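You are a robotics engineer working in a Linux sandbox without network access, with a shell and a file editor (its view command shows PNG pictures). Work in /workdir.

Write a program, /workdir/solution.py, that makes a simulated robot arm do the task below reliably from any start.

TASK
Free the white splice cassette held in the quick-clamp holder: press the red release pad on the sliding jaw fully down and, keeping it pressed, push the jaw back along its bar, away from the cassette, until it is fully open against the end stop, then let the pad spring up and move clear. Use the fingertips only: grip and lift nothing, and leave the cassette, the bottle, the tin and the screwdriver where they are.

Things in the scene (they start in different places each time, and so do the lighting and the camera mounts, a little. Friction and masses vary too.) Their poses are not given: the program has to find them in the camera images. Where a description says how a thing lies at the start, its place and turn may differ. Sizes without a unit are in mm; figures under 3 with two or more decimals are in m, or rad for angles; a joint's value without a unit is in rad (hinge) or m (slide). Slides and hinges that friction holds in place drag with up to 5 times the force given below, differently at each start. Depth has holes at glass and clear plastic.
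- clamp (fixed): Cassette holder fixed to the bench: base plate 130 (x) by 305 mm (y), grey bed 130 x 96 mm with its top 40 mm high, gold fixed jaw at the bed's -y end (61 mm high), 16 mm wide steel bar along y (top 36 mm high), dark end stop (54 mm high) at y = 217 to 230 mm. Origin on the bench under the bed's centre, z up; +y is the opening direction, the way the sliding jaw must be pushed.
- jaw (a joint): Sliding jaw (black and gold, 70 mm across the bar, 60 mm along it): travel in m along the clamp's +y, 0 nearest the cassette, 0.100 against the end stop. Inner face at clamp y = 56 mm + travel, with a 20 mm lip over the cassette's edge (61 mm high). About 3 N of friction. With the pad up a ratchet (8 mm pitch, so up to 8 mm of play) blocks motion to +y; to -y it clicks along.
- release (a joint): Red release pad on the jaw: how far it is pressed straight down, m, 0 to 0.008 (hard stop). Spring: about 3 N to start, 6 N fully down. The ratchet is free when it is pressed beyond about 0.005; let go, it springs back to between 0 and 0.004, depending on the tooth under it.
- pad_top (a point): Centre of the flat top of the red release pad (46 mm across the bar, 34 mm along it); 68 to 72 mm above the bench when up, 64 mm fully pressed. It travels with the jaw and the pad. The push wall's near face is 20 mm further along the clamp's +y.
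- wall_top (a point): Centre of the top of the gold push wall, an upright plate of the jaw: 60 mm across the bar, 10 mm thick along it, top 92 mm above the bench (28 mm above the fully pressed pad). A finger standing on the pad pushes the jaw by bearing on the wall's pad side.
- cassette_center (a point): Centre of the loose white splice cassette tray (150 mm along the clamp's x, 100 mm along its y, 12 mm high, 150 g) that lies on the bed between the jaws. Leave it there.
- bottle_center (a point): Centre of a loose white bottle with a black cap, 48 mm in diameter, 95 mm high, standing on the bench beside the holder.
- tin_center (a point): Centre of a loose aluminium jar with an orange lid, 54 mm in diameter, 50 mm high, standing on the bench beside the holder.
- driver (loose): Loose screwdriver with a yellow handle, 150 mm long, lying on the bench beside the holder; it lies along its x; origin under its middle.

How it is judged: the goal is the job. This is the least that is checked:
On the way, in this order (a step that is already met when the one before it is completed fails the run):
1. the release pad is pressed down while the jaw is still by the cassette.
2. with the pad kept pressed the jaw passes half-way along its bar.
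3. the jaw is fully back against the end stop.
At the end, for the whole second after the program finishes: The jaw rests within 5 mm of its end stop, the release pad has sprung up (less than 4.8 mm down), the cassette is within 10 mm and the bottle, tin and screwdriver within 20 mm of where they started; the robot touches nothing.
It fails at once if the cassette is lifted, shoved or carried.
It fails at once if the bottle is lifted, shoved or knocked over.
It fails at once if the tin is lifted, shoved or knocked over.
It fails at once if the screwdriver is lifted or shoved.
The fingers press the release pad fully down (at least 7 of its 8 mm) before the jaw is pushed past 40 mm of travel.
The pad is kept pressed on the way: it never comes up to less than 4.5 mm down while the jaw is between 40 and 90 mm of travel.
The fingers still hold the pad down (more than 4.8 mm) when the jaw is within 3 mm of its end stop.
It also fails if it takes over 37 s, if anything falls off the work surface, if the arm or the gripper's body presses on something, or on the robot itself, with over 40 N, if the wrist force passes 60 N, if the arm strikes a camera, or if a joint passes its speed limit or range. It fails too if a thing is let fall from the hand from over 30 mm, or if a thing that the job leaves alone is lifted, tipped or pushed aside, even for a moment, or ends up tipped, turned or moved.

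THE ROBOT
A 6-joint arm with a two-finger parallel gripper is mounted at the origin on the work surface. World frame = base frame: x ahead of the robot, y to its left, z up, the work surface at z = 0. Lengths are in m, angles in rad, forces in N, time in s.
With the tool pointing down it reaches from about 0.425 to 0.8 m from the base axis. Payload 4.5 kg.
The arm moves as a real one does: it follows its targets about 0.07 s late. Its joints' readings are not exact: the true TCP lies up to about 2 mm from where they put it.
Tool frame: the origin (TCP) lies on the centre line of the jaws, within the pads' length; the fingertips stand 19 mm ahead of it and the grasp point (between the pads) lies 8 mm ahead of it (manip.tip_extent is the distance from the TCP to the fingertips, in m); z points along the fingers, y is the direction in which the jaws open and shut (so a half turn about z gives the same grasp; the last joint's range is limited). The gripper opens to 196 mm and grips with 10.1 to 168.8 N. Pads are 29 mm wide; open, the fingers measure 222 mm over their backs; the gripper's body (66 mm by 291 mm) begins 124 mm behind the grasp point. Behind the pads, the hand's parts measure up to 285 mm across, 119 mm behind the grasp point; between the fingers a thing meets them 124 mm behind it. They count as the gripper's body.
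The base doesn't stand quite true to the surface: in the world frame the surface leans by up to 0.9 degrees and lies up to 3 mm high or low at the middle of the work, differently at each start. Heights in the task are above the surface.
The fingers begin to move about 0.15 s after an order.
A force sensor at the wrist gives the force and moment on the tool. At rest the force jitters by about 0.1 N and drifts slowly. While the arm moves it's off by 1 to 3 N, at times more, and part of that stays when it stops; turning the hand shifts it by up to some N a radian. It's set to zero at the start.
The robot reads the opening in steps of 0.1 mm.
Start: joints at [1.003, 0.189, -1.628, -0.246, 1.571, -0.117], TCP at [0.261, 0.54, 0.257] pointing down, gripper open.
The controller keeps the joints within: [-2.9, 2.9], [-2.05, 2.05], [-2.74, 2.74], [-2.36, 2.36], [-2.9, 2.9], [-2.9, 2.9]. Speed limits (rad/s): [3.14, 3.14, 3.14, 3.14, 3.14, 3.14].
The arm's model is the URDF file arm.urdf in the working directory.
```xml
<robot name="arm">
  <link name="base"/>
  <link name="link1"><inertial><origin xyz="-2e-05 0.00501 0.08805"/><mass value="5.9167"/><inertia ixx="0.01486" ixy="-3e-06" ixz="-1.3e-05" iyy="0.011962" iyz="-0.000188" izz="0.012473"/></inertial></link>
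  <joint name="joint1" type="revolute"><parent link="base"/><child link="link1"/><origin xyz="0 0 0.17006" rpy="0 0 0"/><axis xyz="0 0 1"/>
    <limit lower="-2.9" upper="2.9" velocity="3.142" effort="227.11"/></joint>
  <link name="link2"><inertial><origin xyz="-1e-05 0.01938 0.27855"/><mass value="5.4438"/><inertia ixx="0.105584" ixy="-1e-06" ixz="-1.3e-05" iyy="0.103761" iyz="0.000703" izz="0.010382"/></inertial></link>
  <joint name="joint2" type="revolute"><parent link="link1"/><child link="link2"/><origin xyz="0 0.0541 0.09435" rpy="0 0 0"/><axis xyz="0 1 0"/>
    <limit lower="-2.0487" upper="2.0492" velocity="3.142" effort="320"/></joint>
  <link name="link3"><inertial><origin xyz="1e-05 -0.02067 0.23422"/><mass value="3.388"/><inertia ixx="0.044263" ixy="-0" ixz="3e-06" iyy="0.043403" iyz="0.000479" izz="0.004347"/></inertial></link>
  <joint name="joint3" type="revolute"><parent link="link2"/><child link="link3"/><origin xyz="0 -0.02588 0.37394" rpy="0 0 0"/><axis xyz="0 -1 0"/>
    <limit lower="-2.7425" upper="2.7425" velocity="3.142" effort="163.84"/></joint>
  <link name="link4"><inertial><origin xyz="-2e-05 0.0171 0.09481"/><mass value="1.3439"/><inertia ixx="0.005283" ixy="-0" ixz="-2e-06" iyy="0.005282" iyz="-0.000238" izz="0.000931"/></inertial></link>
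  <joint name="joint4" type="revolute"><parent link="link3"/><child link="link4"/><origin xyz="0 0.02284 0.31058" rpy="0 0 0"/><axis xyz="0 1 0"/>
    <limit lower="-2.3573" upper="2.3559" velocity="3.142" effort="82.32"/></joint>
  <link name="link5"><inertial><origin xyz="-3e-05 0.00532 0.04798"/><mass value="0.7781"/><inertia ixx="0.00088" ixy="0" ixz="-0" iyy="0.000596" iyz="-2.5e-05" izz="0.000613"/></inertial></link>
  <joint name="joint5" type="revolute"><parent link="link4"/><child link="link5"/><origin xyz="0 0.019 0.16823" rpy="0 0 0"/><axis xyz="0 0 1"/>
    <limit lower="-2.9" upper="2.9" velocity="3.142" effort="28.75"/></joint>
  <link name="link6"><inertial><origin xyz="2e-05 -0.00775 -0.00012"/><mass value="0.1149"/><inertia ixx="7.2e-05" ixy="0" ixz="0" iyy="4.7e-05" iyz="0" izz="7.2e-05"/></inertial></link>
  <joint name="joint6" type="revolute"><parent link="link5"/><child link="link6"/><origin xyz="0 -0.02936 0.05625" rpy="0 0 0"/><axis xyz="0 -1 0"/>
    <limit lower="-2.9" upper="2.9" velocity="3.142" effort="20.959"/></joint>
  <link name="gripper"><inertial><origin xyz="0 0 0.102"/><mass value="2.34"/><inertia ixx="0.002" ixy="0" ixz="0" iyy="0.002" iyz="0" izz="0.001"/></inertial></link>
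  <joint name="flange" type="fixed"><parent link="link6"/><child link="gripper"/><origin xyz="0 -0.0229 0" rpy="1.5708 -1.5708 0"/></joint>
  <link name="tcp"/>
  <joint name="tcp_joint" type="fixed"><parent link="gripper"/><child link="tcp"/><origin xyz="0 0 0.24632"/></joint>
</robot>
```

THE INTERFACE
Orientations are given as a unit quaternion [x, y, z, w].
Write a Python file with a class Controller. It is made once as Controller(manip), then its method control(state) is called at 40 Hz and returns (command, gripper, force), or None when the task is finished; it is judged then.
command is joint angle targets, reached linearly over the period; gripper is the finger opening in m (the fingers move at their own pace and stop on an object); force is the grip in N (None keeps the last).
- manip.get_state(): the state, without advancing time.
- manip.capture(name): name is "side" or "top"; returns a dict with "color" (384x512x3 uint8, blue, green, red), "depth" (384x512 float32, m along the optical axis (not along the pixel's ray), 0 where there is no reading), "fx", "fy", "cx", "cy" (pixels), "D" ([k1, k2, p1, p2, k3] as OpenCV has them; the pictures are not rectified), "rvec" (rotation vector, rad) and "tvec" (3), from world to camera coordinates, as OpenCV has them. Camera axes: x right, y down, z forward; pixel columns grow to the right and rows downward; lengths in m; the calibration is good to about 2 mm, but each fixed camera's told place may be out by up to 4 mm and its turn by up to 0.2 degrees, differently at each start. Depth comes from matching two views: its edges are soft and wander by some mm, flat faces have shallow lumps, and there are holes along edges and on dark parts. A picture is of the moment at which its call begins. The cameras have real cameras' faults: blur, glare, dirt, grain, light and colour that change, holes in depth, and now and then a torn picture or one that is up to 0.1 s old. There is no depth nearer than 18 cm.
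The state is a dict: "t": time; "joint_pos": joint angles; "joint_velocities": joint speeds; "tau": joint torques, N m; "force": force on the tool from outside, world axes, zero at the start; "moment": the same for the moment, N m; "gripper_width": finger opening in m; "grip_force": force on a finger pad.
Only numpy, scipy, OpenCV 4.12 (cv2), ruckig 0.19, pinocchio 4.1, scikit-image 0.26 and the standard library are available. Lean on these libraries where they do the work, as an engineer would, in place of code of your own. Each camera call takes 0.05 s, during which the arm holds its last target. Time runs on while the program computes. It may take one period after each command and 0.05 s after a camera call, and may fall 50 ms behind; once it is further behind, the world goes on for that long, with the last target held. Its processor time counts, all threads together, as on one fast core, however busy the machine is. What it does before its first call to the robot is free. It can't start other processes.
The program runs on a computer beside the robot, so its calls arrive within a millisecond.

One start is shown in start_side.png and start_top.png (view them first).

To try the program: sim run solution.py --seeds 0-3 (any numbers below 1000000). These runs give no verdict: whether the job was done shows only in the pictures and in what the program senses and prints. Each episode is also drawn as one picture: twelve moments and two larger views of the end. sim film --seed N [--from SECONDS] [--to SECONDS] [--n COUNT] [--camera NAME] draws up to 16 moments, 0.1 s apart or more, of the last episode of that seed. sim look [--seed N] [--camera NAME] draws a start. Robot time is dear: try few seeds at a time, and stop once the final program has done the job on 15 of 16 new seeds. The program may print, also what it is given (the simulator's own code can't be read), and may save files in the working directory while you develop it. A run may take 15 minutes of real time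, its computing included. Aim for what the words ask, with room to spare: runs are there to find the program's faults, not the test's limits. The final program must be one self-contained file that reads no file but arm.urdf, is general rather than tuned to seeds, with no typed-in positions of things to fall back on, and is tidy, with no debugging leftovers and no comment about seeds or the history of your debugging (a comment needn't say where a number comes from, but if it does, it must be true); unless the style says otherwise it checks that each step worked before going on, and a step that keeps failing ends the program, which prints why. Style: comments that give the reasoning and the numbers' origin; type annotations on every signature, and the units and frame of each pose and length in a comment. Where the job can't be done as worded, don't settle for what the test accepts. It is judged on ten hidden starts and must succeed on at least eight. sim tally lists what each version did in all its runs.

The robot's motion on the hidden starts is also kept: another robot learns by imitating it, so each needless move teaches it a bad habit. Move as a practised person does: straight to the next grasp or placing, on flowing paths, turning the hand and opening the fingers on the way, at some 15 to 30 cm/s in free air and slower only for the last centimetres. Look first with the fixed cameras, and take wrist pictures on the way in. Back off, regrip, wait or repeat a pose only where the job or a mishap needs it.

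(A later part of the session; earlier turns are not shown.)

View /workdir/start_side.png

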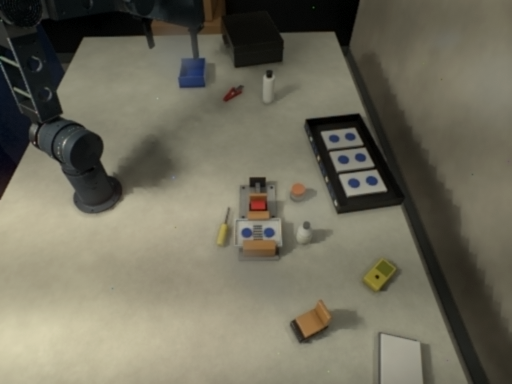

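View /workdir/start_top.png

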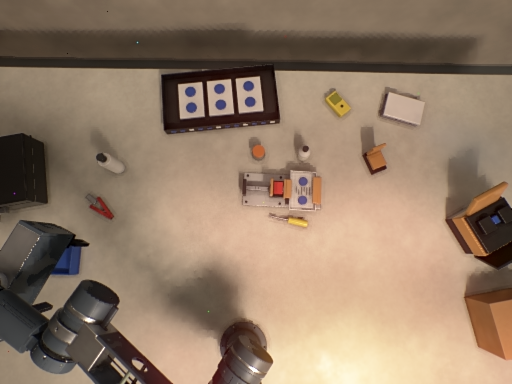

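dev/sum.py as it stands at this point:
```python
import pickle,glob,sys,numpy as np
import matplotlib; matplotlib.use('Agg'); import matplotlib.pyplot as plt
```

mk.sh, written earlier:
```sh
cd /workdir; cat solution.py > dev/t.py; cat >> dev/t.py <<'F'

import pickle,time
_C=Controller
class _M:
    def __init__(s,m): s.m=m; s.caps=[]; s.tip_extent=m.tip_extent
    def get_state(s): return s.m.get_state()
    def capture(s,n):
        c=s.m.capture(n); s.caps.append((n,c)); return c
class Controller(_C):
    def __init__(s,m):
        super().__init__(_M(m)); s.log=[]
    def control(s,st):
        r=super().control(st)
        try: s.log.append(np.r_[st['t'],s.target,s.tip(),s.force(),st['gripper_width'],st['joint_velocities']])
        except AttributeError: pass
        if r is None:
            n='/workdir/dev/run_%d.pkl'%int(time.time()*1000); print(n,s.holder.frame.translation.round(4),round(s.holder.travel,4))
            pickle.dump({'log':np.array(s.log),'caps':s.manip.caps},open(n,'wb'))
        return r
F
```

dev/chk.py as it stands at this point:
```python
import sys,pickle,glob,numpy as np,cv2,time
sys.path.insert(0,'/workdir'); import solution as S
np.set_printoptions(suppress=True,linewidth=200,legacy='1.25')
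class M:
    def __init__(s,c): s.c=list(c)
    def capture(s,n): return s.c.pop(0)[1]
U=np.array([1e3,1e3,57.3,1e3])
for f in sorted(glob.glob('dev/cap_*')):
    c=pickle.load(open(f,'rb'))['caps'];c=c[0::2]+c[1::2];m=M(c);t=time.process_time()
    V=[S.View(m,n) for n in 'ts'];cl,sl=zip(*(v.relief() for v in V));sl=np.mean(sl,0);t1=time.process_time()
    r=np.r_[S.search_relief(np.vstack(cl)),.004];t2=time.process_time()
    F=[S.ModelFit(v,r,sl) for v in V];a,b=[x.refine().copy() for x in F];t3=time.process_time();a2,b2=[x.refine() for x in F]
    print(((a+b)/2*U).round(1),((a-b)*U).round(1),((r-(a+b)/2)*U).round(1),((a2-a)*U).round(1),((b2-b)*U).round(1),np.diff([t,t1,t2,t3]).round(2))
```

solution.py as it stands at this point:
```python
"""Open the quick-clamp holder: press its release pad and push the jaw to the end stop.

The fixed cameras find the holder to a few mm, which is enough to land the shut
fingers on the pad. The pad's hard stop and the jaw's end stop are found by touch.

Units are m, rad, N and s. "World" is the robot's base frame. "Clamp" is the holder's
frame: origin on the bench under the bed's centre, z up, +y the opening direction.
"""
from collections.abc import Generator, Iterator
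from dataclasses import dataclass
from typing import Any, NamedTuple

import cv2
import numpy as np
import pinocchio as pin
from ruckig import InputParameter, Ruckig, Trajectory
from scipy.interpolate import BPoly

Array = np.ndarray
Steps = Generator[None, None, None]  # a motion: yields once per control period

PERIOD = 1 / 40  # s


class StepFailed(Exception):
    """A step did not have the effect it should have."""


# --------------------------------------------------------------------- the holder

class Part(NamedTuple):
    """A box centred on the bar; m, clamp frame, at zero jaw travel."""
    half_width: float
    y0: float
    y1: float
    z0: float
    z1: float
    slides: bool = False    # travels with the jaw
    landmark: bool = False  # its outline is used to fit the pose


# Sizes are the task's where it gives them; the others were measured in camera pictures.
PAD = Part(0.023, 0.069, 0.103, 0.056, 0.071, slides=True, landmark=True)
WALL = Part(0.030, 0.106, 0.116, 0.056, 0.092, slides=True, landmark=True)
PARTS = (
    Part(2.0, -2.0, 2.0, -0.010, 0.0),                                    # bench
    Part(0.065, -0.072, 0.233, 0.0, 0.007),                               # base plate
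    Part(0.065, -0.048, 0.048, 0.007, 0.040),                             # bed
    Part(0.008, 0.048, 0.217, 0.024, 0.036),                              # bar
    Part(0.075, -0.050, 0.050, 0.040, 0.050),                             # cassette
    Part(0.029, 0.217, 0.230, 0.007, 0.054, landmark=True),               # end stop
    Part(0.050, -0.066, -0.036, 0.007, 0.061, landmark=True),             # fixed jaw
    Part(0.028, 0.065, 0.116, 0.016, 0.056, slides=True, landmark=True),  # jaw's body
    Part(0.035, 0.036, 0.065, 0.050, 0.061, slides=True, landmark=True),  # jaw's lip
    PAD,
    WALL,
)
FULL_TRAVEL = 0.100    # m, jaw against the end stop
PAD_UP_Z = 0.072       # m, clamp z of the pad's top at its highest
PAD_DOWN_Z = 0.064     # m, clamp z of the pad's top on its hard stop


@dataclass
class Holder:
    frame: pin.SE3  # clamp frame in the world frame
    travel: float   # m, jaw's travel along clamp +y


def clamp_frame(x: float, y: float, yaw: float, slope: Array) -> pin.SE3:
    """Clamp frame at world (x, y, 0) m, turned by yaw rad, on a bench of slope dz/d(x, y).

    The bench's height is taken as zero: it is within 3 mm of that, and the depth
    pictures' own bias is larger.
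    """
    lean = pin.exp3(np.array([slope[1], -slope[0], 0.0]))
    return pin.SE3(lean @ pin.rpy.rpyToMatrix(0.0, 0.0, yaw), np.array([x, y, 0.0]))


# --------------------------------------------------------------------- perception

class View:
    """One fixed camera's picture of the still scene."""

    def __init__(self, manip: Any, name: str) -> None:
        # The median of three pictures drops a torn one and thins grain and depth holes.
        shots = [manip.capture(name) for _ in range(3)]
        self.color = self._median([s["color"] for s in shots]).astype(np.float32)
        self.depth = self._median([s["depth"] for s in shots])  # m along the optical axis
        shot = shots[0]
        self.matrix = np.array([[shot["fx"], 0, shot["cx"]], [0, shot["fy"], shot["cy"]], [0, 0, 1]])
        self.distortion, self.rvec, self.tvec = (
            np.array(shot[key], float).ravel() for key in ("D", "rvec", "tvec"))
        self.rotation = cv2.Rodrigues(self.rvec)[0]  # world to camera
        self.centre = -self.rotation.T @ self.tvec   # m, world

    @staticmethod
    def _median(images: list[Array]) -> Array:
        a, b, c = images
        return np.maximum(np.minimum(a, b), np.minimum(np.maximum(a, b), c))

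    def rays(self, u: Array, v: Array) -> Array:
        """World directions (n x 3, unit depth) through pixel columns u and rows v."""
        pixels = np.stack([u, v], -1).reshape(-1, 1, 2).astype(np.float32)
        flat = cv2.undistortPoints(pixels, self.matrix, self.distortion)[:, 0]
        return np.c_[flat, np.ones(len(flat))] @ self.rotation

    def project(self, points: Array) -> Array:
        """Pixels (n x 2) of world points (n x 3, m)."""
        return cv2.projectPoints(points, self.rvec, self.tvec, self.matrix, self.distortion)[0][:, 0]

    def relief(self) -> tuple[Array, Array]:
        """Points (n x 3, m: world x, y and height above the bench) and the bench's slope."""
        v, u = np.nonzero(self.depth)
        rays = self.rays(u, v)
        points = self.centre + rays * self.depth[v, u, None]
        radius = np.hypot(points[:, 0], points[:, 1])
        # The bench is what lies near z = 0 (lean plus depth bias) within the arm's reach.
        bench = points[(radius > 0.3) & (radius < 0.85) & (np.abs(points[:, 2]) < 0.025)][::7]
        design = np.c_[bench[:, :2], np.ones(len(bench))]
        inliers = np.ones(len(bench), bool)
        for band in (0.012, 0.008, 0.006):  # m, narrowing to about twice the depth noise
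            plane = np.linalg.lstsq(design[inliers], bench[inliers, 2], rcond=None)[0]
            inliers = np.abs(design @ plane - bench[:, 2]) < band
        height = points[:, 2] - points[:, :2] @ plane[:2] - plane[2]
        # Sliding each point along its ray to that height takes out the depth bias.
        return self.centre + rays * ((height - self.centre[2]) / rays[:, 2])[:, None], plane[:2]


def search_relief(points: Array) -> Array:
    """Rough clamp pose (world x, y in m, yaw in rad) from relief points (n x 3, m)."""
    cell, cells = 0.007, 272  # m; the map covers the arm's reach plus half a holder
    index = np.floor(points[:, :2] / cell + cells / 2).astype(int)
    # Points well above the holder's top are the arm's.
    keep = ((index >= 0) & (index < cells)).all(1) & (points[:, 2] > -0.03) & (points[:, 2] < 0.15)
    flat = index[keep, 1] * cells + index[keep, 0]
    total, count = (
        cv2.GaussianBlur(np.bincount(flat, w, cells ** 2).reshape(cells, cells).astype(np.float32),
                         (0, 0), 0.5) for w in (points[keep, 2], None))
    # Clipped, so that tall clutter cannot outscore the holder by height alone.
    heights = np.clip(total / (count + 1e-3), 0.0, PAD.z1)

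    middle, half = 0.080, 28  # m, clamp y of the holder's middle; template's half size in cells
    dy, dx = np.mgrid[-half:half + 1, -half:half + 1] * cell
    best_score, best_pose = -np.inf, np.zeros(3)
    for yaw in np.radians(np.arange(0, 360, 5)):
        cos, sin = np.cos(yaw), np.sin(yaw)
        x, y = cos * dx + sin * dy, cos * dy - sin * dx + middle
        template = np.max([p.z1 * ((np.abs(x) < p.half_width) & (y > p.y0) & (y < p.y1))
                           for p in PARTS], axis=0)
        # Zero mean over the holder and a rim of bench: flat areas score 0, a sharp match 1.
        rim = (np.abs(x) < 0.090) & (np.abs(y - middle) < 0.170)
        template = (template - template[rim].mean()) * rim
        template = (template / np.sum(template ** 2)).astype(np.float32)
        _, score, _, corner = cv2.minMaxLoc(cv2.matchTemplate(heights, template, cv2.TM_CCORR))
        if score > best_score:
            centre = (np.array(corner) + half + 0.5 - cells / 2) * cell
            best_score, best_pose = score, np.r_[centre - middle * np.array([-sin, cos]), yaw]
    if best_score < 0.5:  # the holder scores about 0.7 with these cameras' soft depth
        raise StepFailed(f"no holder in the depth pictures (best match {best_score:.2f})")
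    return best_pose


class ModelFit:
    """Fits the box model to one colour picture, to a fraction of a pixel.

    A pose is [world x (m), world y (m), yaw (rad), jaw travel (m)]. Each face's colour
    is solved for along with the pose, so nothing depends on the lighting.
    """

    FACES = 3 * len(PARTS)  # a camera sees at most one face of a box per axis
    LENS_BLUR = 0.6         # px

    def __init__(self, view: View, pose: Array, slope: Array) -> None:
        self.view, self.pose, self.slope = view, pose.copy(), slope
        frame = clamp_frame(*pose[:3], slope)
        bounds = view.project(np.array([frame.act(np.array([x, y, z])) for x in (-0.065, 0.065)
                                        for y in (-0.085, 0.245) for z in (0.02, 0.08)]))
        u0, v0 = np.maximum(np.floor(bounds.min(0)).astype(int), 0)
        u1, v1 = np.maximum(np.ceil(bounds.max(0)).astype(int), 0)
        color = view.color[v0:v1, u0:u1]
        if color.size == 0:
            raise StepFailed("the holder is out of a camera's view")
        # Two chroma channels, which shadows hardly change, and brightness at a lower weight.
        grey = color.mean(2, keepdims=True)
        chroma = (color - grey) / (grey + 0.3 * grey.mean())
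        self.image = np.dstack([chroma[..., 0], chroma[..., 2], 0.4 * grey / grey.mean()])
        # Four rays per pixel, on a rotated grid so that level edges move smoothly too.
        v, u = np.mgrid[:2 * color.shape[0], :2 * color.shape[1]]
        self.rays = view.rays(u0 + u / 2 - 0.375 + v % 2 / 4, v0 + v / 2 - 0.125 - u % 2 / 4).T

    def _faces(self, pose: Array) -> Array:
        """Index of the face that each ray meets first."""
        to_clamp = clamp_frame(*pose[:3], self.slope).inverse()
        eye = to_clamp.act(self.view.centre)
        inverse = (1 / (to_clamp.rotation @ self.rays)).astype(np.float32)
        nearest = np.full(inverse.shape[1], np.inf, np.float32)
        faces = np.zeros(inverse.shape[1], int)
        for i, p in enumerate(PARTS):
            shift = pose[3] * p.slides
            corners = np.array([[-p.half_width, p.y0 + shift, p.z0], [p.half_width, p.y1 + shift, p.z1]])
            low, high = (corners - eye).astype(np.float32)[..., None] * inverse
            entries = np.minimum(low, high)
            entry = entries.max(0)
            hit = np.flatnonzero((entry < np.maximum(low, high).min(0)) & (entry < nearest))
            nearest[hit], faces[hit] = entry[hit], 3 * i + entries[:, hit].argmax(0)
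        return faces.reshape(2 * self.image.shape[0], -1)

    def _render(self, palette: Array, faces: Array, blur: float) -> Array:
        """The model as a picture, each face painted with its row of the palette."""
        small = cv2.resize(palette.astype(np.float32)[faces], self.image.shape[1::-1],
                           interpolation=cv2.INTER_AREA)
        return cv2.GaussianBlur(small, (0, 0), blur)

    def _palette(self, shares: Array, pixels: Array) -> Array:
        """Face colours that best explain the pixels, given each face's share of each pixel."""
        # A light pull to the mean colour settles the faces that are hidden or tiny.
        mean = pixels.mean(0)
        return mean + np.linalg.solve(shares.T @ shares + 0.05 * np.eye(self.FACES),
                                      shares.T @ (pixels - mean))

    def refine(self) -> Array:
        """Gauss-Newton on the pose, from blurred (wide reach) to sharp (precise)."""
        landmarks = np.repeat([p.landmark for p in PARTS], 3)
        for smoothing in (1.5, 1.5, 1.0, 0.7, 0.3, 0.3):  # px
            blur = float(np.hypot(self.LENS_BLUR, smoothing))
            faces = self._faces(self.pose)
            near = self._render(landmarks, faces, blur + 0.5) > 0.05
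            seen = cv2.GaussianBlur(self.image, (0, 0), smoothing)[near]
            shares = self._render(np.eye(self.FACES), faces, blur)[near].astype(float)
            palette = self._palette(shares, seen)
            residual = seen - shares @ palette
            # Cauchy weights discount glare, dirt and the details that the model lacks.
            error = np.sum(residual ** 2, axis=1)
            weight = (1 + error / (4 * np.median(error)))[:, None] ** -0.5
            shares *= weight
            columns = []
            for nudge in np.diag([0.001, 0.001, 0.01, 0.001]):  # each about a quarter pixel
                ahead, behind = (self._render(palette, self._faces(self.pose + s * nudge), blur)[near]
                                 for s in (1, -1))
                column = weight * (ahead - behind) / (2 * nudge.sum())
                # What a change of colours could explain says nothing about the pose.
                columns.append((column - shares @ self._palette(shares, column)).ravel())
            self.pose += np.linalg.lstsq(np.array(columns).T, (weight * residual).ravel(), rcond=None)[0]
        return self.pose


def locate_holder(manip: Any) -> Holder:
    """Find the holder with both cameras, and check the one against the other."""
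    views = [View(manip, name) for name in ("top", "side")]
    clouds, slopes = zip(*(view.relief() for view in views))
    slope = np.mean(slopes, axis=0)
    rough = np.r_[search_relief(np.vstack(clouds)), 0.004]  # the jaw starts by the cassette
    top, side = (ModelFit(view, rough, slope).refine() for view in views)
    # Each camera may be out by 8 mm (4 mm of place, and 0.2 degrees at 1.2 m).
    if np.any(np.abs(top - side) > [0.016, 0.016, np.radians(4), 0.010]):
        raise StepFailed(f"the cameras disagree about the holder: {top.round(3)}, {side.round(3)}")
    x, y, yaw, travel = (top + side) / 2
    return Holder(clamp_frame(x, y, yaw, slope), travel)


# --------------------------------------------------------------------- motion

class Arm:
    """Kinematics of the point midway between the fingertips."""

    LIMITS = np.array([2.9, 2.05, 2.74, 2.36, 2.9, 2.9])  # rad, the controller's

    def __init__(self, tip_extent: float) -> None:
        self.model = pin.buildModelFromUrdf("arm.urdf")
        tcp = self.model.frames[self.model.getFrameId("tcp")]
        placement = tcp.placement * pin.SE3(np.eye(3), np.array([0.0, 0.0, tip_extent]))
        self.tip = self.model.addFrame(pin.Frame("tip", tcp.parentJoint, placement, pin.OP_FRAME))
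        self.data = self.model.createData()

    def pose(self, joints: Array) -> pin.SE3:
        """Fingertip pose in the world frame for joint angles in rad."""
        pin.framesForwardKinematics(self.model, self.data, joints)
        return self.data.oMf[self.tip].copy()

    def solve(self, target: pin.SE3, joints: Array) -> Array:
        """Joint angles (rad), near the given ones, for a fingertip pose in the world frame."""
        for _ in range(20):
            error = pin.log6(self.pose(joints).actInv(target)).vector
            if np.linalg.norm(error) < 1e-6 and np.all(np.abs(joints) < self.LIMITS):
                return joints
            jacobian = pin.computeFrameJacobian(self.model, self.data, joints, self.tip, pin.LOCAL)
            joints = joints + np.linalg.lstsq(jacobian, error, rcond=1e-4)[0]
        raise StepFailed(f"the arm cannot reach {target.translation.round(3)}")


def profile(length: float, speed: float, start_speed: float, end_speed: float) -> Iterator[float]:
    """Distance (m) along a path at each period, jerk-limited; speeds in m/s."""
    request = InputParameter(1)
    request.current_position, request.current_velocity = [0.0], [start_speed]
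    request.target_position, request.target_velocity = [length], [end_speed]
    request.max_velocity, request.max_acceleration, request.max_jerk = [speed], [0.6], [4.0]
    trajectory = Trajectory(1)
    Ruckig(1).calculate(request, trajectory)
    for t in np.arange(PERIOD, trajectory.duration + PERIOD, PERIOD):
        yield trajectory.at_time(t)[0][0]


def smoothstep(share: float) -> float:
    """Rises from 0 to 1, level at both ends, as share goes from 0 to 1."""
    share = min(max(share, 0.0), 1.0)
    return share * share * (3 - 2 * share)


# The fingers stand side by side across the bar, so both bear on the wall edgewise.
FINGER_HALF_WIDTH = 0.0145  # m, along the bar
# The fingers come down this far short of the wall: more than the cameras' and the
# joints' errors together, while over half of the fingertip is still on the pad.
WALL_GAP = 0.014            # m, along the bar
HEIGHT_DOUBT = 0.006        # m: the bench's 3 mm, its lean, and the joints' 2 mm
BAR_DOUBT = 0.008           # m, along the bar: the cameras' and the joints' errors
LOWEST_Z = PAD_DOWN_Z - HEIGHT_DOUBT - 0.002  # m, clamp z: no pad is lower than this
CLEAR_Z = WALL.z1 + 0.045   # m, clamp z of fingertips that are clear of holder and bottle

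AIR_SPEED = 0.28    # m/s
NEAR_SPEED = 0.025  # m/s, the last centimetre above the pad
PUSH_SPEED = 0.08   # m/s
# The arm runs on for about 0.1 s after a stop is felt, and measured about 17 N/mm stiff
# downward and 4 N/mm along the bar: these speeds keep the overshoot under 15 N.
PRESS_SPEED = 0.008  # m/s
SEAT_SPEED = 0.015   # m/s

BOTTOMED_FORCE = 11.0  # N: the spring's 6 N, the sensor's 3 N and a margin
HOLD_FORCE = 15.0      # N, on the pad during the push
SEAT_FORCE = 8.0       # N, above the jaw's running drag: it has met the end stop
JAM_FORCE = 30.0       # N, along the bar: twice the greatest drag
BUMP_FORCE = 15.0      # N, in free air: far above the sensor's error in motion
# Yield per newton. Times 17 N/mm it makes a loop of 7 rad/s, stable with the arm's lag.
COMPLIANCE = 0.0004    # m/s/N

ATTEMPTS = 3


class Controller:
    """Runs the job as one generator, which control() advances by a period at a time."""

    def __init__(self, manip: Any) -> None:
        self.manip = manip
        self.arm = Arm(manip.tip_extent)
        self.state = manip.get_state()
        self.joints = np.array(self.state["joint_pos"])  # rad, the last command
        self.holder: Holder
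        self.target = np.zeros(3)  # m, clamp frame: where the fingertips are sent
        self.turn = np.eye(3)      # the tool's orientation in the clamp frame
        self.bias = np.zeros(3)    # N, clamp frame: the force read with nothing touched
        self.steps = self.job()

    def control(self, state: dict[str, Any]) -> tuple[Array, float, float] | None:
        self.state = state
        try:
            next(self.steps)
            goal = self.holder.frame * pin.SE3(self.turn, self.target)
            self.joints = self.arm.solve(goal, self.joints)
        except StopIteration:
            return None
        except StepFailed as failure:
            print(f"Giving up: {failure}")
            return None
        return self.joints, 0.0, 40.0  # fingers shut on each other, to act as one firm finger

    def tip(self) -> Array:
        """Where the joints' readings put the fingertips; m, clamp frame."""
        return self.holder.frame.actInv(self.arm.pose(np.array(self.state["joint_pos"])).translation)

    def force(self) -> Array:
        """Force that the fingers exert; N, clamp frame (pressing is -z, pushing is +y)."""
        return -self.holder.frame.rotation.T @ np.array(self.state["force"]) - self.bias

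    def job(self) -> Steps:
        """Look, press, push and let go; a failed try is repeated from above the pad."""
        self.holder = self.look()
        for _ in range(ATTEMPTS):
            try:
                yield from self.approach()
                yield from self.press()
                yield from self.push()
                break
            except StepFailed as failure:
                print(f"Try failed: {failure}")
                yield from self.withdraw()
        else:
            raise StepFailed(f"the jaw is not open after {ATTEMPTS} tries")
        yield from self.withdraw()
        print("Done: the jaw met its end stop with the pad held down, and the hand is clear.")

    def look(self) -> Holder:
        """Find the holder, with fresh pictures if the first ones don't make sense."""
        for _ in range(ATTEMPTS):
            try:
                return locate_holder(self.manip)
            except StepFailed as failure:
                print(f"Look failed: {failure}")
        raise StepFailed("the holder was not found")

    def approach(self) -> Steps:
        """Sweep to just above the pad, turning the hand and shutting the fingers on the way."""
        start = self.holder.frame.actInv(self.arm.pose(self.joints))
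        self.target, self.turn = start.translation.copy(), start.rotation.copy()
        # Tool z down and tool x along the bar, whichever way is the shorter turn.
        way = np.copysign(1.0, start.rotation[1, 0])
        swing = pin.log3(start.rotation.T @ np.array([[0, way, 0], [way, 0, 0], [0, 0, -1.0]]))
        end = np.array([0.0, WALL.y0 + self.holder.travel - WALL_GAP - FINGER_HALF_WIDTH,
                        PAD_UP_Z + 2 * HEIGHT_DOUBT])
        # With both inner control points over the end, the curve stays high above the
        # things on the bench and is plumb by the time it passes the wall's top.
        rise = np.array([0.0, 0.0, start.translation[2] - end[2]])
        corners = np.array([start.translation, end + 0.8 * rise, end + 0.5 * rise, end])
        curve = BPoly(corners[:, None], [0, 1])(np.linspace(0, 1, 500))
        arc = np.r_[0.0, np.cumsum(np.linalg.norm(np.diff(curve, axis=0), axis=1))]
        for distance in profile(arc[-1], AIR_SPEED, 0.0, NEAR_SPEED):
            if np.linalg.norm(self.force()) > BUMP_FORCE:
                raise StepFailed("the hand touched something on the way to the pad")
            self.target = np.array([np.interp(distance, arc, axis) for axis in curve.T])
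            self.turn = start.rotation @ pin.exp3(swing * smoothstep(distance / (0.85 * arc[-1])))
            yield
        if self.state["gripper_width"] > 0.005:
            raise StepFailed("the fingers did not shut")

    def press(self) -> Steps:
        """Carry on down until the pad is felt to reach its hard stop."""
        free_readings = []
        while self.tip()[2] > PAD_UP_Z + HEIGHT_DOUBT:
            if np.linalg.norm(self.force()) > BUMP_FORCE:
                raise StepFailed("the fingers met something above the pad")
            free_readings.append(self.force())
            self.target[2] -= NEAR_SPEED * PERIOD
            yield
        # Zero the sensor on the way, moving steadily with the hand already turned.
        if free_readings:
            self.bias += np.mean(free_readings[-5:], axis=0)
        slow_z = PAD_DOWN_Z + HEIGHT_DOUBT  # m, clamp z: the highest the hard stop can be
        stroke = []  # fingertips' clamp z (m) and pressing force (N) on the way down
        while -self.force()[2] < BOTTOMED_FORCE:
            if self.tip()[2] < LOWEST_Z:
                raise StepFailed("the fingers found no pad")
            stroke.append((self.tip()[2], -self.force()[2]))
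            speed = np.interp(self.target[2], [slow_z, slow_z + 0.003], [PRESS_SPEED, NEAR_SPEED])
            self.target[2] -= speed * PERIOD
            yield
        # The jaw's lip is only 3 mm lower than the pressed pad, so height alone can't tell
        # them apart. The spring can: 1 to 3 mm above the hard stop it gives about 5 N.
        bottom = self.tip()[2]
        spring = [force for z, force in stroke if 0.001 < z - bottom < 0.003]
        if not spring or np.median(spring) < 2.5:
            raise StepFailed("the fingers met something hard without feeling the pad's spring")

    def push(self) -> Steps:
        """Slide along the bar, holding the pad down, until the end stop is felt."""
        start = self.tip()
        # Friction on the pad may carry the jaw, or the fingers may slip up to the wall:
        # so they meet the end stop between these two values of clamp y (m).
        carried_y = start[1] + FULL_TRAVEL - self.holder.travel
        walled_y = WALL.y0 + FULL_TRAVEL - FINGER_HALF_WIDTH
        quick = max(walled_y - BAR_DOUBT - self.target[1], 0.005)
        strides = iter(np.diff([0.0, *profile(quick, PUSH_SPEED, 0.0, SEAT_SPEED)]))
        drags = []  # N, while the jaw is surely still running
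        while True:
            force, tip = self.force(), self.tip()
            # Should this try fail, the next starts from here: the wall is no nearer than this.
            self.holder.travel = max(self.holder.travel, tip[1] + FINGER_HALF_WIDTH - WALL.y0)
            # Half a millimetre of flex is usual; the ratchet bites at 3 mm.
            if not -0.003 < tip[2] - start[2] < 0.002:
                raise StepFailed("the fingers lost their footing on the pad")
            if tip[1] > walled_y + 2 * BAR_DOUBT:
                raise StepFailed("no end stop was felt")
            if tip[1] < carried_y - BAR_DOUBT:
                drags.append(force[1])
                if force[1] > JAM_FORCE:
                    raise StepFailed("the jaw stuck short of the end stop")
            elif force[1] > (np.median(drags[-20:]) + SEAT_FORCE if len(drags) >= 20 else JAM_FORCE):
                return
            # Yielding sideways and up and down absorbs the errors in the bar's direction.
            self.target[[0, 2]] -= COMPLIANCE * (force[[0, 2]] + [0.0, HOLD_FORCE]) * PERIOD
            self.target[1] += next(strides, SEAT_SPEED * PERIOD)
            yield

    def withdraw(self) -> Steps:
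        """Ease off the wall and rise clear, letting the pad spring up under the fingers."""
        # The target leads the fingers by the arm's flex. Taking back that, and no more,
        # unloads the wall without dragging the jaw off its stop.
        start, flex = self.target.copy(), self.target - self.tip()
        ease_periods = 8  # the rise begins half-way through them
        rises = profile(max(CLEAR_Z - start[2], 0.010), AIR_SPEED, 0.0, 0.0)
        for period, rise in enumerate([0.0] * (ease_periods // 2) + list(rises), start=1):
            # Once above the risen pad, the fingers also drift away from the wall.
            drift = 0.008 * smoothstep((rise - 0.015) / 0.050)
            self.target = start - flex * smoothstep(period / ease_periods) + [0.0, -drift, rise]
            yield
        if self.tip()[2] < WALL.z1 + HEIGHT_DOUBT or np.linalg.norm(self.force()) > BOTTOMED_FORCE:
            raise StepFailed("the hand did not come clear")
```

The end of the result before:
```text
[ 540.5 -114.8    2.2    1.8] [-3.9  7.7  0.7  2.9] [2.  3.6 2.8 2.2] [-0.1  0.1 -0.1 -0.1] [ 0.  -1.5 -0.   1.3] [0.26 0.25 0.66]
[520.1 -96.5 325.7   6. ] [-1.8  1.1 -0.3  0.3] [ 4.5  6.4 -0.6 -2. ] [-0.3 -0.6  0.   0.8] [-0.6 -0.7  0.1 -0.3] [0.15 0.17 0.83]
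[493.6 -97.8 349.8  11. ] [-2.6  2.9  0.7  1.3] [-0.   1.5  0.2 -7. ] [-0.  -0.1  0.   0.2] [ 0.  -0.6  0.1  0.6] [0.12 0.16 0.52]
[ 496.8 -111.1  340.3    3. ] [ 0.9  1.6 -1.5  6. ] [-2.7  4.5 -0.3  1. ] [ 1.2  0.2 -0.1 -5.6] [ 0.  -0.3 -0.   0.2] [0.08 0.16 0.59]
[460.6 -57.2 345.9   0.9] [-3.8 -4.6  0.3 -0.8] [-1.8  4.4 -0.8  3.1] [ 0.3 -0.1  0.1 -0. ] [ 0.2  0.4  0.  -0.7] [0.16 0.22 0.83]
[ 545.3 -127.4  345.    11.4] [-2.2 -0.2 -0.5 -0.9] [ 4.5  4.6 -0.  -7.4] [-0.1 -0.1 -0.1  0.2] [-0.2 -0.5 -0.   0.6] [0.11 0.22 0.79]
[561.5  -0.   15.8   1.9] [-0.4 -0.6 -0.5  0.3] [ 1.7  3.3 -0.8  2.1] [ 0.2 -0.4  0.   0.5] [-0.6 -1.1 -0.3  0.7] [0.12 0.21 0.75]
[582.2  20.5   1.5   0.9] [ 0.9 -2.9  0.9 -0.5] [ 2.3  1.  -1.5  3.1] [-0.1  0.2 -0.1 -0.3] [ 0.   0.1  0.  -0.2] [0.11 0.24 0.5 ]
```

```bash
cd /workdir; export OMP_NUM_THREADS=1 OPENBLAS_NUM_THREADS=1; python3 - <<'E'
s=open('solution.py').read()
def rep(a,b):
    global s
    assert s.count(a)==1,a
    s=s.replace(a,b)
rep('''            for nudge in np.diag([0.001, 0.001, 0.01, 0.001]):  # each about a quarter pixel
                ahead, behind = (self._render(palette, self._faces(self.pose + s * nudge), blur)[near]
                                 for s in (1, -1))
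                column = weight * (ahead - behind) / (2 * nudge.sum())
''','''            for nudge in np.diag([0.002, 0.002, 0.02, 0.002]):  # each about half a pixel
                nudged = self._render(palette, self._faces(self.pose + nudge), blur)[near]
                column = weight * (nudged - painted) / nudge.sum()
''')
rep("            residual = seen - shares @ palette\n","            painted = shares @ palette\n            residual = seen - painted\n")
rep("(1.5, 1.5, 1.0, 0.7, 0.3, 0.3)","(1.5, 1.0, 0.7, 0.7, 0.5, 0.5, 0.3, 0.3)")
open('dev/s2.py','w').write(s)
E
sed 's/import solution as S/import s2 as S/' dev/chk.py > dev/chk2.py; python3 dev/chk2.py
cp solution.py dev/s2.py; sed -i 's/(1.5, 1.5, 1.0, 0.7, 0.3, 0.3)/(1.5, 1.0, 0.7, 0.5, 0.3, 0.3, 0.3)/; s/\[0.001, 0.001, 0.01, 0.001\]/[0.002, 0.002, 0.02, 0.002]/' dev/s2.py;  python3 dev/chk2.py
```

```text
[ 542.  -112.6    2.9   -0.1] [-4.8  5.3  0.6  4.9] [0.5 1.5 2.1 4.1] [-0.3  0.1 -0.2 -0.1] [-0.6 -2.6 -0.2  2.6] [0.29 0.15 0.34]
[521.9 -96.7 326.7   5.8] [-3.4  0.8 -0.7  1.7] [ 2.7  6.7 -1.6 -1.8] [-0.2 -0.1 -0.1  0.2] [-0.9  0.3 -0.4 -0.2] [0.25 0.24 0.63]
[496.2 -96.5 350.8   9.7] [-4.4  3.3  0.2  0.9] [-2.5  0.2 -0.7 -5.7] [ 0.6 -0.1  0.4 -0.1] [ 1.1 -0.2  0.5  0.3] [0.12 0.16 0.41]
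[ 499.5 -110.9  341.6    0.1] [ 0.5  1.8 -1.5  1.4] [-5.3  4.3 -1.6  3.9] [ 0.6 -0.1  0.1 -0.2] [ 0.6  0.   0.3 -0. ] [0.12 0.2  0.63]
[462.3 -56.7 346.6   0.3] [-4.8 -4.9  0.2 -0.4] [-3.5  3.9 -1.6  3.7] [-0.1  0.  -0.1 -0. ] [ 0.7  0.5  0.2 -1.3] [0.15 0.24 0.44]
[ 547.6 -126.6  346.1   10. ] [-3.2 -0.2 -0.5 -1. ] [ 2.2  3.8 -1.1 -6. ] [-0.1 -0.3 -0.1  0.6] [ 0.  -0.5  0.   0.5] [0.15 0.16 0.51]
[563.5   0.8  16.6   2.3] [-1.5 -0.2 -0.4 -0.8] [-0.3  2.4 -1.6  1.7] [ 0.4 -0.1  0.2  0.2] [ 0.7  0.3  0.4 -0.3] [0.1  0.19 0.55]
[583.6  21.3   2.2   0.7] [ 0.8 -3.9  1.1  0.2] [ 0.9  0.2 -2.2  3.3] [ 0.5 -0.1  0.3  0.1] [ 0.2  0.4  0.1 -0.4] [0.11 0.17 0.45]
[ 540.3 -114.8    2.1    1.9] [-4.   8.2  0.7  2.4] [2.2 3.6 2.9 2.1] [-0.   0.1 -0.  -0.1] [ 0.1 -1.7  0.   1.6] [0.12 0.16 0.8 ]
[519.5 -96.9 325.6   7. ] [-1.5  0.7 -0.4  0.7] [ 5.2  6.9 -0.6 -3. ] [ 0.1 -0.2  0.1  0.1] [ 0.1 -0.5  0.2 -0.4] [0.27 0.24 1.03]
[493.8 -97.8 349.9  11.1] [-3.   2.4  0.6  2. ] [-0.2  1.5  0.2 -7.1] [-0.  -0.1 -0.   0.2] [-0.2 -0.1 -0.1  0.1] [0.67 0.26 0.82]
[ 496.9 -111.   340.3    0.4] [ 2.5  1.9 -1.1 -0. ] [-2.8  4.4 -0.3  3.6] [ 0.1 -0.  -0.1  0.1] [ 0.3 -0.1  0.1 -0.3] [0.08 0.14 0.79]
[460.7 -57.  345.9   0.5] [-3.6 -4.9  0.5 -0.2] [-1.9  4.2 -0.8  3.5] [-0. -0. -0.  0.] [ 0.2 -0.4  0.   0.6] [0.31 0.24 0.74]
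[ 545.2 -127.7  345.    11.7] [-2.4  0.2 -0.7 -1.2] [ 4.6  4.9  0.  -7.7] [ 0.1 -0.   0.1  0. ] [-0.1 -0.1 -0.   0.1] [0.24 0.21 0.86]
[561.4  -0.4  15.7   2.4] [ 0.1 -0.  -0.2 -0.2] [ 1.8  3.6 -0.7  1.6] [-0.1  0.1 -0.  -0.1] [-0.2 -0.4 -0.   0.3] [0.09 0.15 0.77]
[582.2  20.3   1.5   1.1] [ 0.7 -2.8  0.8 -0.5] [ 2.3  1.2 -1.5  2.9] [-0.  0. -0.  0.] [-0.1  0.  -0.  -0.1] [0.13 0.25 0.62]
```

```bash
cd /workdir; sed -i 's/(1.5, 1.5, 1.0, 0.7, 0.3, 0.3)/(1.5, 1.0, 0.7, 0.5, 0.3, 0.3)/; s/\[0.001, 0.001, 0.01, 0.001\]):  # each about a quarter pixel/[0.002, 0.002, 0.02, 0.002]):  # each about half a pixel/' solution.py
cat > dev/sum.py <<'E'
import sys,pickle,glob,numpy as np,cv2
sys.path.insert(0,'/workdir'); import solution as S
np.set_printoptions(suppress=True,linewidth=200,legacy='1.25')
class M:
    def __init__(s,c): s.c=list(c)
    def capture(s,n): return s.c.pop(0)[1]
ims=[];pl=[]
for f in sorted(glob.glob('dev/run_*'))[int(sys.argv[1]):]:
    d=pickle.load(open(f,'rb'));L=d['log'];m=M(d['caps'])
    V=[S.View(m,n) for n in 'ts'];cl,sl=zip(*(v.relief() for v in V));sl=np.mean(sl,0)
    r=np.r_[S.search_relief(np.vstack(cl)),.004];a,b=[S.ModelFit(v,r,sl).refine() for v in V]
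    ve=S.View(M(d['caps'][-3:]),'s');e=S.ModelFit(ve,np.r_[b[:3],.097],sl).refine()
    t=L[:,0];T=L[:,1:4]*1e3;P=L[:,4:7]*1e3;F=L[:,7:10]
    low=P[:,2]<78;i0=np.flatnonzero(low&(F[:,2]<-11))[0];i1=np.argmax(np.where(low,T[:,1],-1e9))
    sp=np.flatnonzero(low&(F[:,2]<-2))[0];up=np.flatnonzero((P[:,2]<P[i1,2]+8))[-1];mid=slice(i0+14,i1-12)
    print('xy',((a+b)[:2]*500).round(),'yaw %4.0f tr0 %4.1f'%((np.degrees(a[2])+180)%360-180,(a[3]+b[3])*500),'dcam',((a-b)*[1e3,1e3,57.3,1e3]).round(1),'| bot %.1f stroke %.1f dz %.1f..%.1f'%(P[i0,2],P[sp,2]-P[i0,2],(P[i0:i1,2]-P[i0,2]).min(),(P[i0:i1,2]-P[i0,2]).max()),
      '| drag %.1f max %.1f Fzmin %.1f'%(np.median(F[mid,1]),F[mid,1].max(),-F[i0:i1,2].max()),'| yend %.1f moved %.1f back %.1f seen %.1f Fmax %.0f t %.1f'%(P[i1,1],P[i1,1]-P[i0,1],P[i1,1]-P[i1:up,1].min(),e[3]*1e3,np.linalg.norm(F,axis=1).max(),t[-1]))
    fr=S.clamp_frame(*b[:3],sl);c=ve.project(fr.act(np.array([0,.09,.04]))[None])[0].astype(int)
    row=[]
    for v in (V[1],ve):
        im=cv2.resize(v.color[c[1]-55:c[1]+55,c[0]-60:c[0]+65],None,fx=2,fy=2,interpolation=cv2.INTER_CUBIC);row.append((im/np.percentile(im,98)*255).clip(0,255).astype(np.uint8))
    g=np.full((150,500,3),255,np.uint8);k=np.arange(sp-10,len(L))
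    for y,col in((F[:,1]*4,(0,0,255)),(-F[:,2]*4,(255,0,0)),(P[:,1]-80,(0,140,0)),((P[:,2]-P[i0,2])*10,(0,0,0))):
        cv2.polylines(g,[np.c_[(k-k[0])*2.7,135-y[k]].astype(np.int32)],False,col)
    ims.append(np.vstack([np.hstack(row),g]))
while len(ims)%4: ims.append(ims[0]*0)
cv2.imwrite('dev/a.png',np.vstack([np.hstack(ims[i:i+4]) for i in range(0,len(ims),4)]))
E
sh dev/mk.sh; sim run dev/t.py --seeds 3-6; python3 dev/sum.py -4
```

View /workdir/dev/a.png

```text
seed 3: ran (9.65 s, 0.75 s of it while the program computed)
  peaks (forces smoothed over 0.04 s; joint_speed as a share of its limit): {'wrist_N': 33.73, 'joint_speed': 0.26}
  printed:
    Done: the jaw met its end stop with the pad held down, and the hand is clear.
    /workdir/dev/run_1799215765456.pkl [ 0.494  -0.0966  0.    ] 0.0838
seed 4: ran (8.89 s, 0.59 s of it while the program computed)
  peaks (forces smoothed over 0.04 s; joint_speed as a share of its limit): {'wrist_N': 21.47, 'joint_speed': 0.23}
  printed:
    Done: the jaw met its end stop with the pad held down, and the hand is clear.
    /workdir/dev/run_1799215766183.pkl [ 0.5453 -0.1276  0.    ] 0.0864
seed 5: ran (9.99 s, 0.57 s of it while the program computed)
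  peaks (forces smoothed over 0.04 s; joint_speed as a share of its limit): {'wrist_N': 25.05, 'joint_speed': 0.37}
  printed:
    Done: the jaw met its end stop with the pad held down, and the hand is clear.
    /workdir/dev/run_1799215768408.pkl [ 5.614e-01 -3.000e-04  0.000e+00] 0.0992
seed 6: ran (9.33 s, 0.46 s of it while the program computed)
  peaks (forces smoothed over 0.04 s; joint_speed as a share of its limit): {'wrist_N': 34.41, 'joint_speed': 0.26}
  printed:
    Done: the jaw met its end stop with the pad held down, and the hand is clear.
    /workdir/dev/run_1799215767698.pkl [ 0.4607 -0.0569  0.    ] 0.098
seed 3 drawn, picture: /workdir/pics/film_16_3.png
seed 4 drawn, picture: /workdir/pics/film_16_4.png
seed 5 drawn, picture: /workdir/pics/film_16_5.png
seed 6 drawn, picture: /workdir/pics/film_16_6.png
4 run
xy [494. -97.] yaw  -10 tr0  9.8 dcam [-3.2  1.9  0.5  2.5] | bot 61.2 stroke 6.0 dz -0.1..0.2 | drag 4.9 max 6.6 Fzmin 8.6 | yend 175.0 moved 87.6 back 0.5 seen 96.9 Fmax 34 t 8.2
xy [ 545. -128.] yaw  -15 tr0 11.5 dcam [-2.4 -0.  -0.6 -1. ] | bot 67.8 stroke 6.1 dz -0.2..0.0 | drag 5.6 max 6.4 Fzmin 10.8 | yend 177.6 moved 88.7 back 0.0 seen 97.3 Fmax 23 t 7.4
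xy [461. -57.] yaw  -14 tr0  0.3 dcam [-3.7 -5.4  0.5  0.5] | bot 67.9 stroke 4.7 dz -0.2..0.0 | drag 12.0 max 13.5 Fzmin 7.5 | yend 189.5 moved 111.8 back 0.5 seen 98.1 Fmax 36 t 7.9
xy [561.  -0.] yaw   16 tr0  2.3 dcam [-0.  -0.2 -0.3 -0.1] | bot 64.1 stroke 5.3 dz -0.4..0.0 | drag 11.9 max 13.3 Fzmin 7.2 | yend 190.7 moved 110.9 back 0.3 seen 98.4 Fmax 26 t 8.5
```

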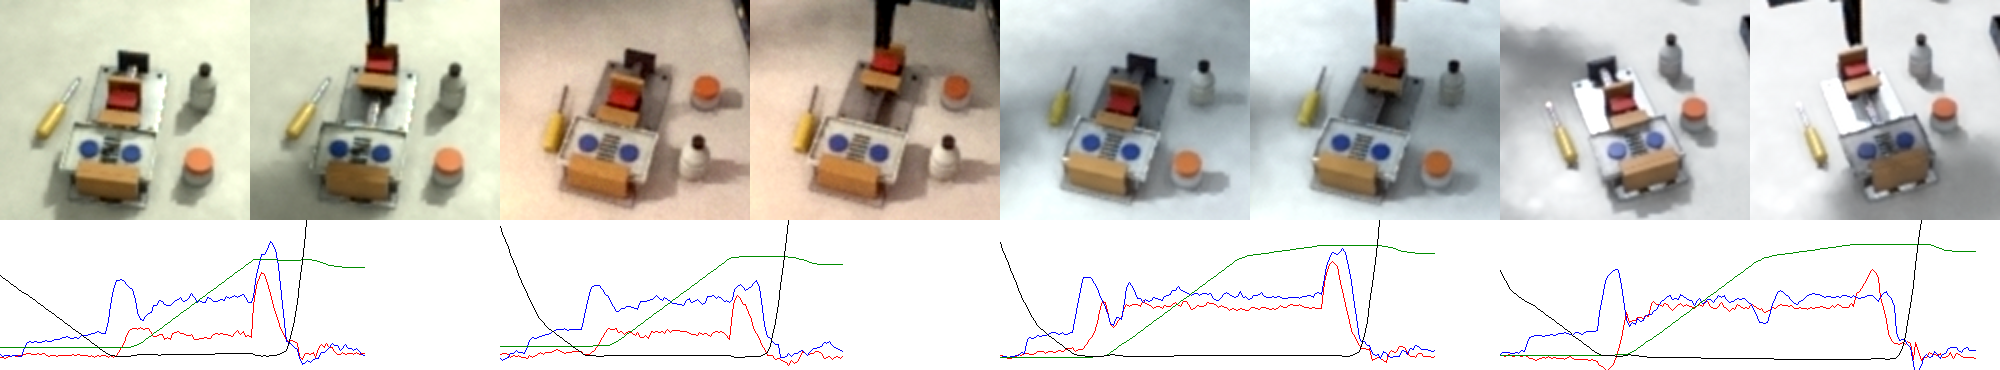

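```bash
cd /workdir; python3 - <<'E'
s=open('solution.py').read()
def rep(a,b):
    global s
    assert s.count(a)==1,a
    s=s.replace(a,b)
rep("        quick = max(walled_y - BAR_DOUBT - self.target[1], 0.005)\n","        # Slow down for the nearer of the two, and feel on from there.\n        quick = max(carried_y - self.target[1] - 0.002, 0.005)\n")
rep("SEAT_SPEED = 0.015 ","SEAT_SPEED = 0.020 ")
rep("JAM_FORCE = 30.0       # N, along the bar: twice the greatest drag","JAM_FORCE = 25.0       # N, along the bar: the greatest drag of 15 N and a wide margin")
rep("np.linalg.norm(self.force()) > BOTTOMED_FORCE","np.linalg.norm(self.force()) > BUMP_FORCE")
rep('''else JAM_FORCE):
                return''','''else JAM_FORCE):
                print(f"End stop felt after {1000 * (tip[1] - start[1]):.0f} mm, at {force[1]:.0f} N.")
                return''')
rep('''without feeling the pad's spring")
''','''without feeling the pad's spring")
        print(f"Pad bottomed {1000 * bottom:.0f} mm above the bench, spring {np.median(spring):.1f} N.")
''')
rep('''        self.holder = self.look()
''','''        self.holder = self.look()
        print(f"Holder found, jaw at {1000 * self.holder.travel:.0f} mm of travel.")
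''')
open('solution.py','w').write(s)
E
sh dev/mk.sh
cp dev/t.py dev/f1.py; cat >> dev/f1.py <<'E'
_L=Controller
class Controller(_L):
    n=0
    def press(s):
        s.n+=1
        if s.n==1:   # touch the pad only lightly, so that the ratchet stays locked
            while s.tip()[2]>.079: s.target[2]-=.0005; yield
            for _ in range(6): yield
            s.bias+=s.force()
            while -s.force()[2]<2: s.target[2]-=.0001; yield
            global COMPLIANCE; c=COMPLIANCE; s.c=c; COMPLIANCE=0
        else:
            COMPLIANCE=s.c; yield from super().press()
E
cp dev/t.py dev/f2.py; cat >> dev/f2.py <<'E'
_L=Controller
class Controller(_L):
    n=0
    def approach(s):
        s.n+=1; t=s.holder.travel
        if s.n==1: s.holder.travel-=.028   # land on the lip
        yield from super().approach()
        s.holder.travel=t
E
sim run dev/f1.py --seeds 7; sim run dev/f2.py --seeds 4; sim run dev/t.py --seeds 20-23; python3 dev/sum.py -6
```

View /workdir/dev/a.png

```text
seed 7: ran (10.68 s, 0.88 s of it while the program computed)
  peaks (forces smoothed over 0.04 s; joint_speed as a share of its limit): {'wrist_N': 30.53, 'joint_speed': 0.29}
  printed:
    Holder found, jaw at 1 mm of travel.
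    End stop felt after 113 mm, at 22 N.
    Done: the jaw met its end stop with the pad held down, and the hand is clear.
    /workdir/dev/run_1799215834007.pkl [0.5822 0.0203 0.    ] 0.0997
seed 7 drawn, picture: /workdir/pics/film_17_7.png
1 run
seed 4: ran (12.67 s, 0.89 s of it while the program computed)
  peaks (forces smoothed over 0.04 s; joint_speed as a share of its limit): {'wrist_N': 24.58, 'joint_speed': 0.23}
  printed:
    Holder found, jaw at 12 mm of travel.
    Try failed: the fingers met something hard without feeling the pad's spring
    Pad bottomed 68 mm above the bench, spring 4.8 N.
    End stop felt after 88 mm, at 15 N.
    Done: the jaw met its end stop with the pad held down, and the hand is clear.
    /workdir/dev/run_1799215861587.pkl [ 0.5453 -0.1276  0.    ] 0.0854
seed 4 drawn, picture: /workdir/pics/film_18_4.png
1 run
seed 20: ran (10.31 s, 0.56 s of it while the program computed)
  peaks (forces smoothed over 0.04 s; joint_speed as a share of its limit): {'wrist_N': 22.89, 'joint_speed': 0.35}
  printed:
    Holder found, jaw at 7 mm of travel.
    Pad bottomed 67 mm above the bench, spring 4.8 N.
    End stop felt after 109 mm, at 20 N.
    Done: the jaw met its end stop with the pad held down, and the hand is clear.
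    /workdir/dev/run_1799215890649.pkl [ 0.5501 -0.1871  0.    ] 0.102
seed 21: ran (8.84 s, 0.54 s of it while the program computed)
  peaks (forces smoothed over 0.04 s; joint_speed as a share of its limit): {'wrist_N': 31.34, 'joint_speed': 0.22}
  printed:
    Holder found, jaw at 7 mm of travel.
    Pad bottomed 67 mm above the bench, spring 4.7 N.
    End stop felt after 92 mm, at 15 N.
    Done: the jaw met its end stop with the pad held down, and the hand is clear.
    /workdir/dev/run_1799215888649.pkl [ 0.5058 -0.0344  0.    ] 0.0845
seed 22: ran (11.26 s, 0.96 s of it while the program computed)
  peaks (forces smoothed over 0.04 s; joint_speed as a share of its limit): {'wrist_N': 21.28, 'joint_speed': 0.35}
  printed:
    Holder found, jaw at 2 mm of travel.
    Pad bottomed 63 mm above the bench, spring 4.6 N.
    End stop felt after 112 mm, at 18 N.
    Done: the jaw met its end stop with the pad held down, and the hand is clear.
    /workdir/dev/run_1799215891327.pkl [ 0.6463 -0.1655  0.    ] 0.1001
seed 23: ran (10.17 s, 0.57 s of it while the program computed)
  peaks (forces smoothed over 0.04 s; joint_speed as a share of its limit): {'wrist_N': 34.06, 'joint_speed': 0.22}
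  printed:
    Holder found, jaw at 8 mm of travel.
    Pad bottomed 68 mm above the bench, spring 5.2 N.
    End stop felt after 109 mm, at 20 N.
    Done: the jaw met its end stop with the pad held down, and the hand is clear.
    /workdir/dev/run_1799215890561.pkl [ 0.5022 -0.1852  0.    ] 0.103
seed 20 drawn, picture: /workdir/pics/film_22_20.png
seed 21 drawn, picture: /workdir/pics/film_22_21.png
seed 22 drawn, picture: /workdir/pics/film_22_22.png
seed 23 drawn, picture: /workdir/pics/film_22_23.png
4 run
numpy/_core/fromnumeric.py:3860: RuntimeWarning: Mean of empty slice.
  return _methods._mean(a, axis=axis, dtype=dtype,
numpy/_core/_methods.py:144: RuntimeWarning: invalid value encountered in scalar divide
  ret = ret.dtype.type(ret / rcount)
Traceback (most recent call last):
  File "/workdir/dev/sum.py", line 17, in <module>
    '| drag %.1f max %.1f Fzmin %.1f'%(np.median(F[mid,1]),F[mid,1].max(),-F[i0:i1,2].max()),'| yend %.1f moved %.1f back %.1f seen %.1f Fmax %.0f t %.1f'%(P[i1,1],P[i1,1]-P[i0,1],P[i1,1]-P[i1:up,1].min(),e[3]*1e3,np.linalg.norm(F,axis=1).max(),t[-1]))
                                                           ~~~~~~~~~~~~^^
ValueError: zero-size array to reduction operation maximum which has no identity
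```

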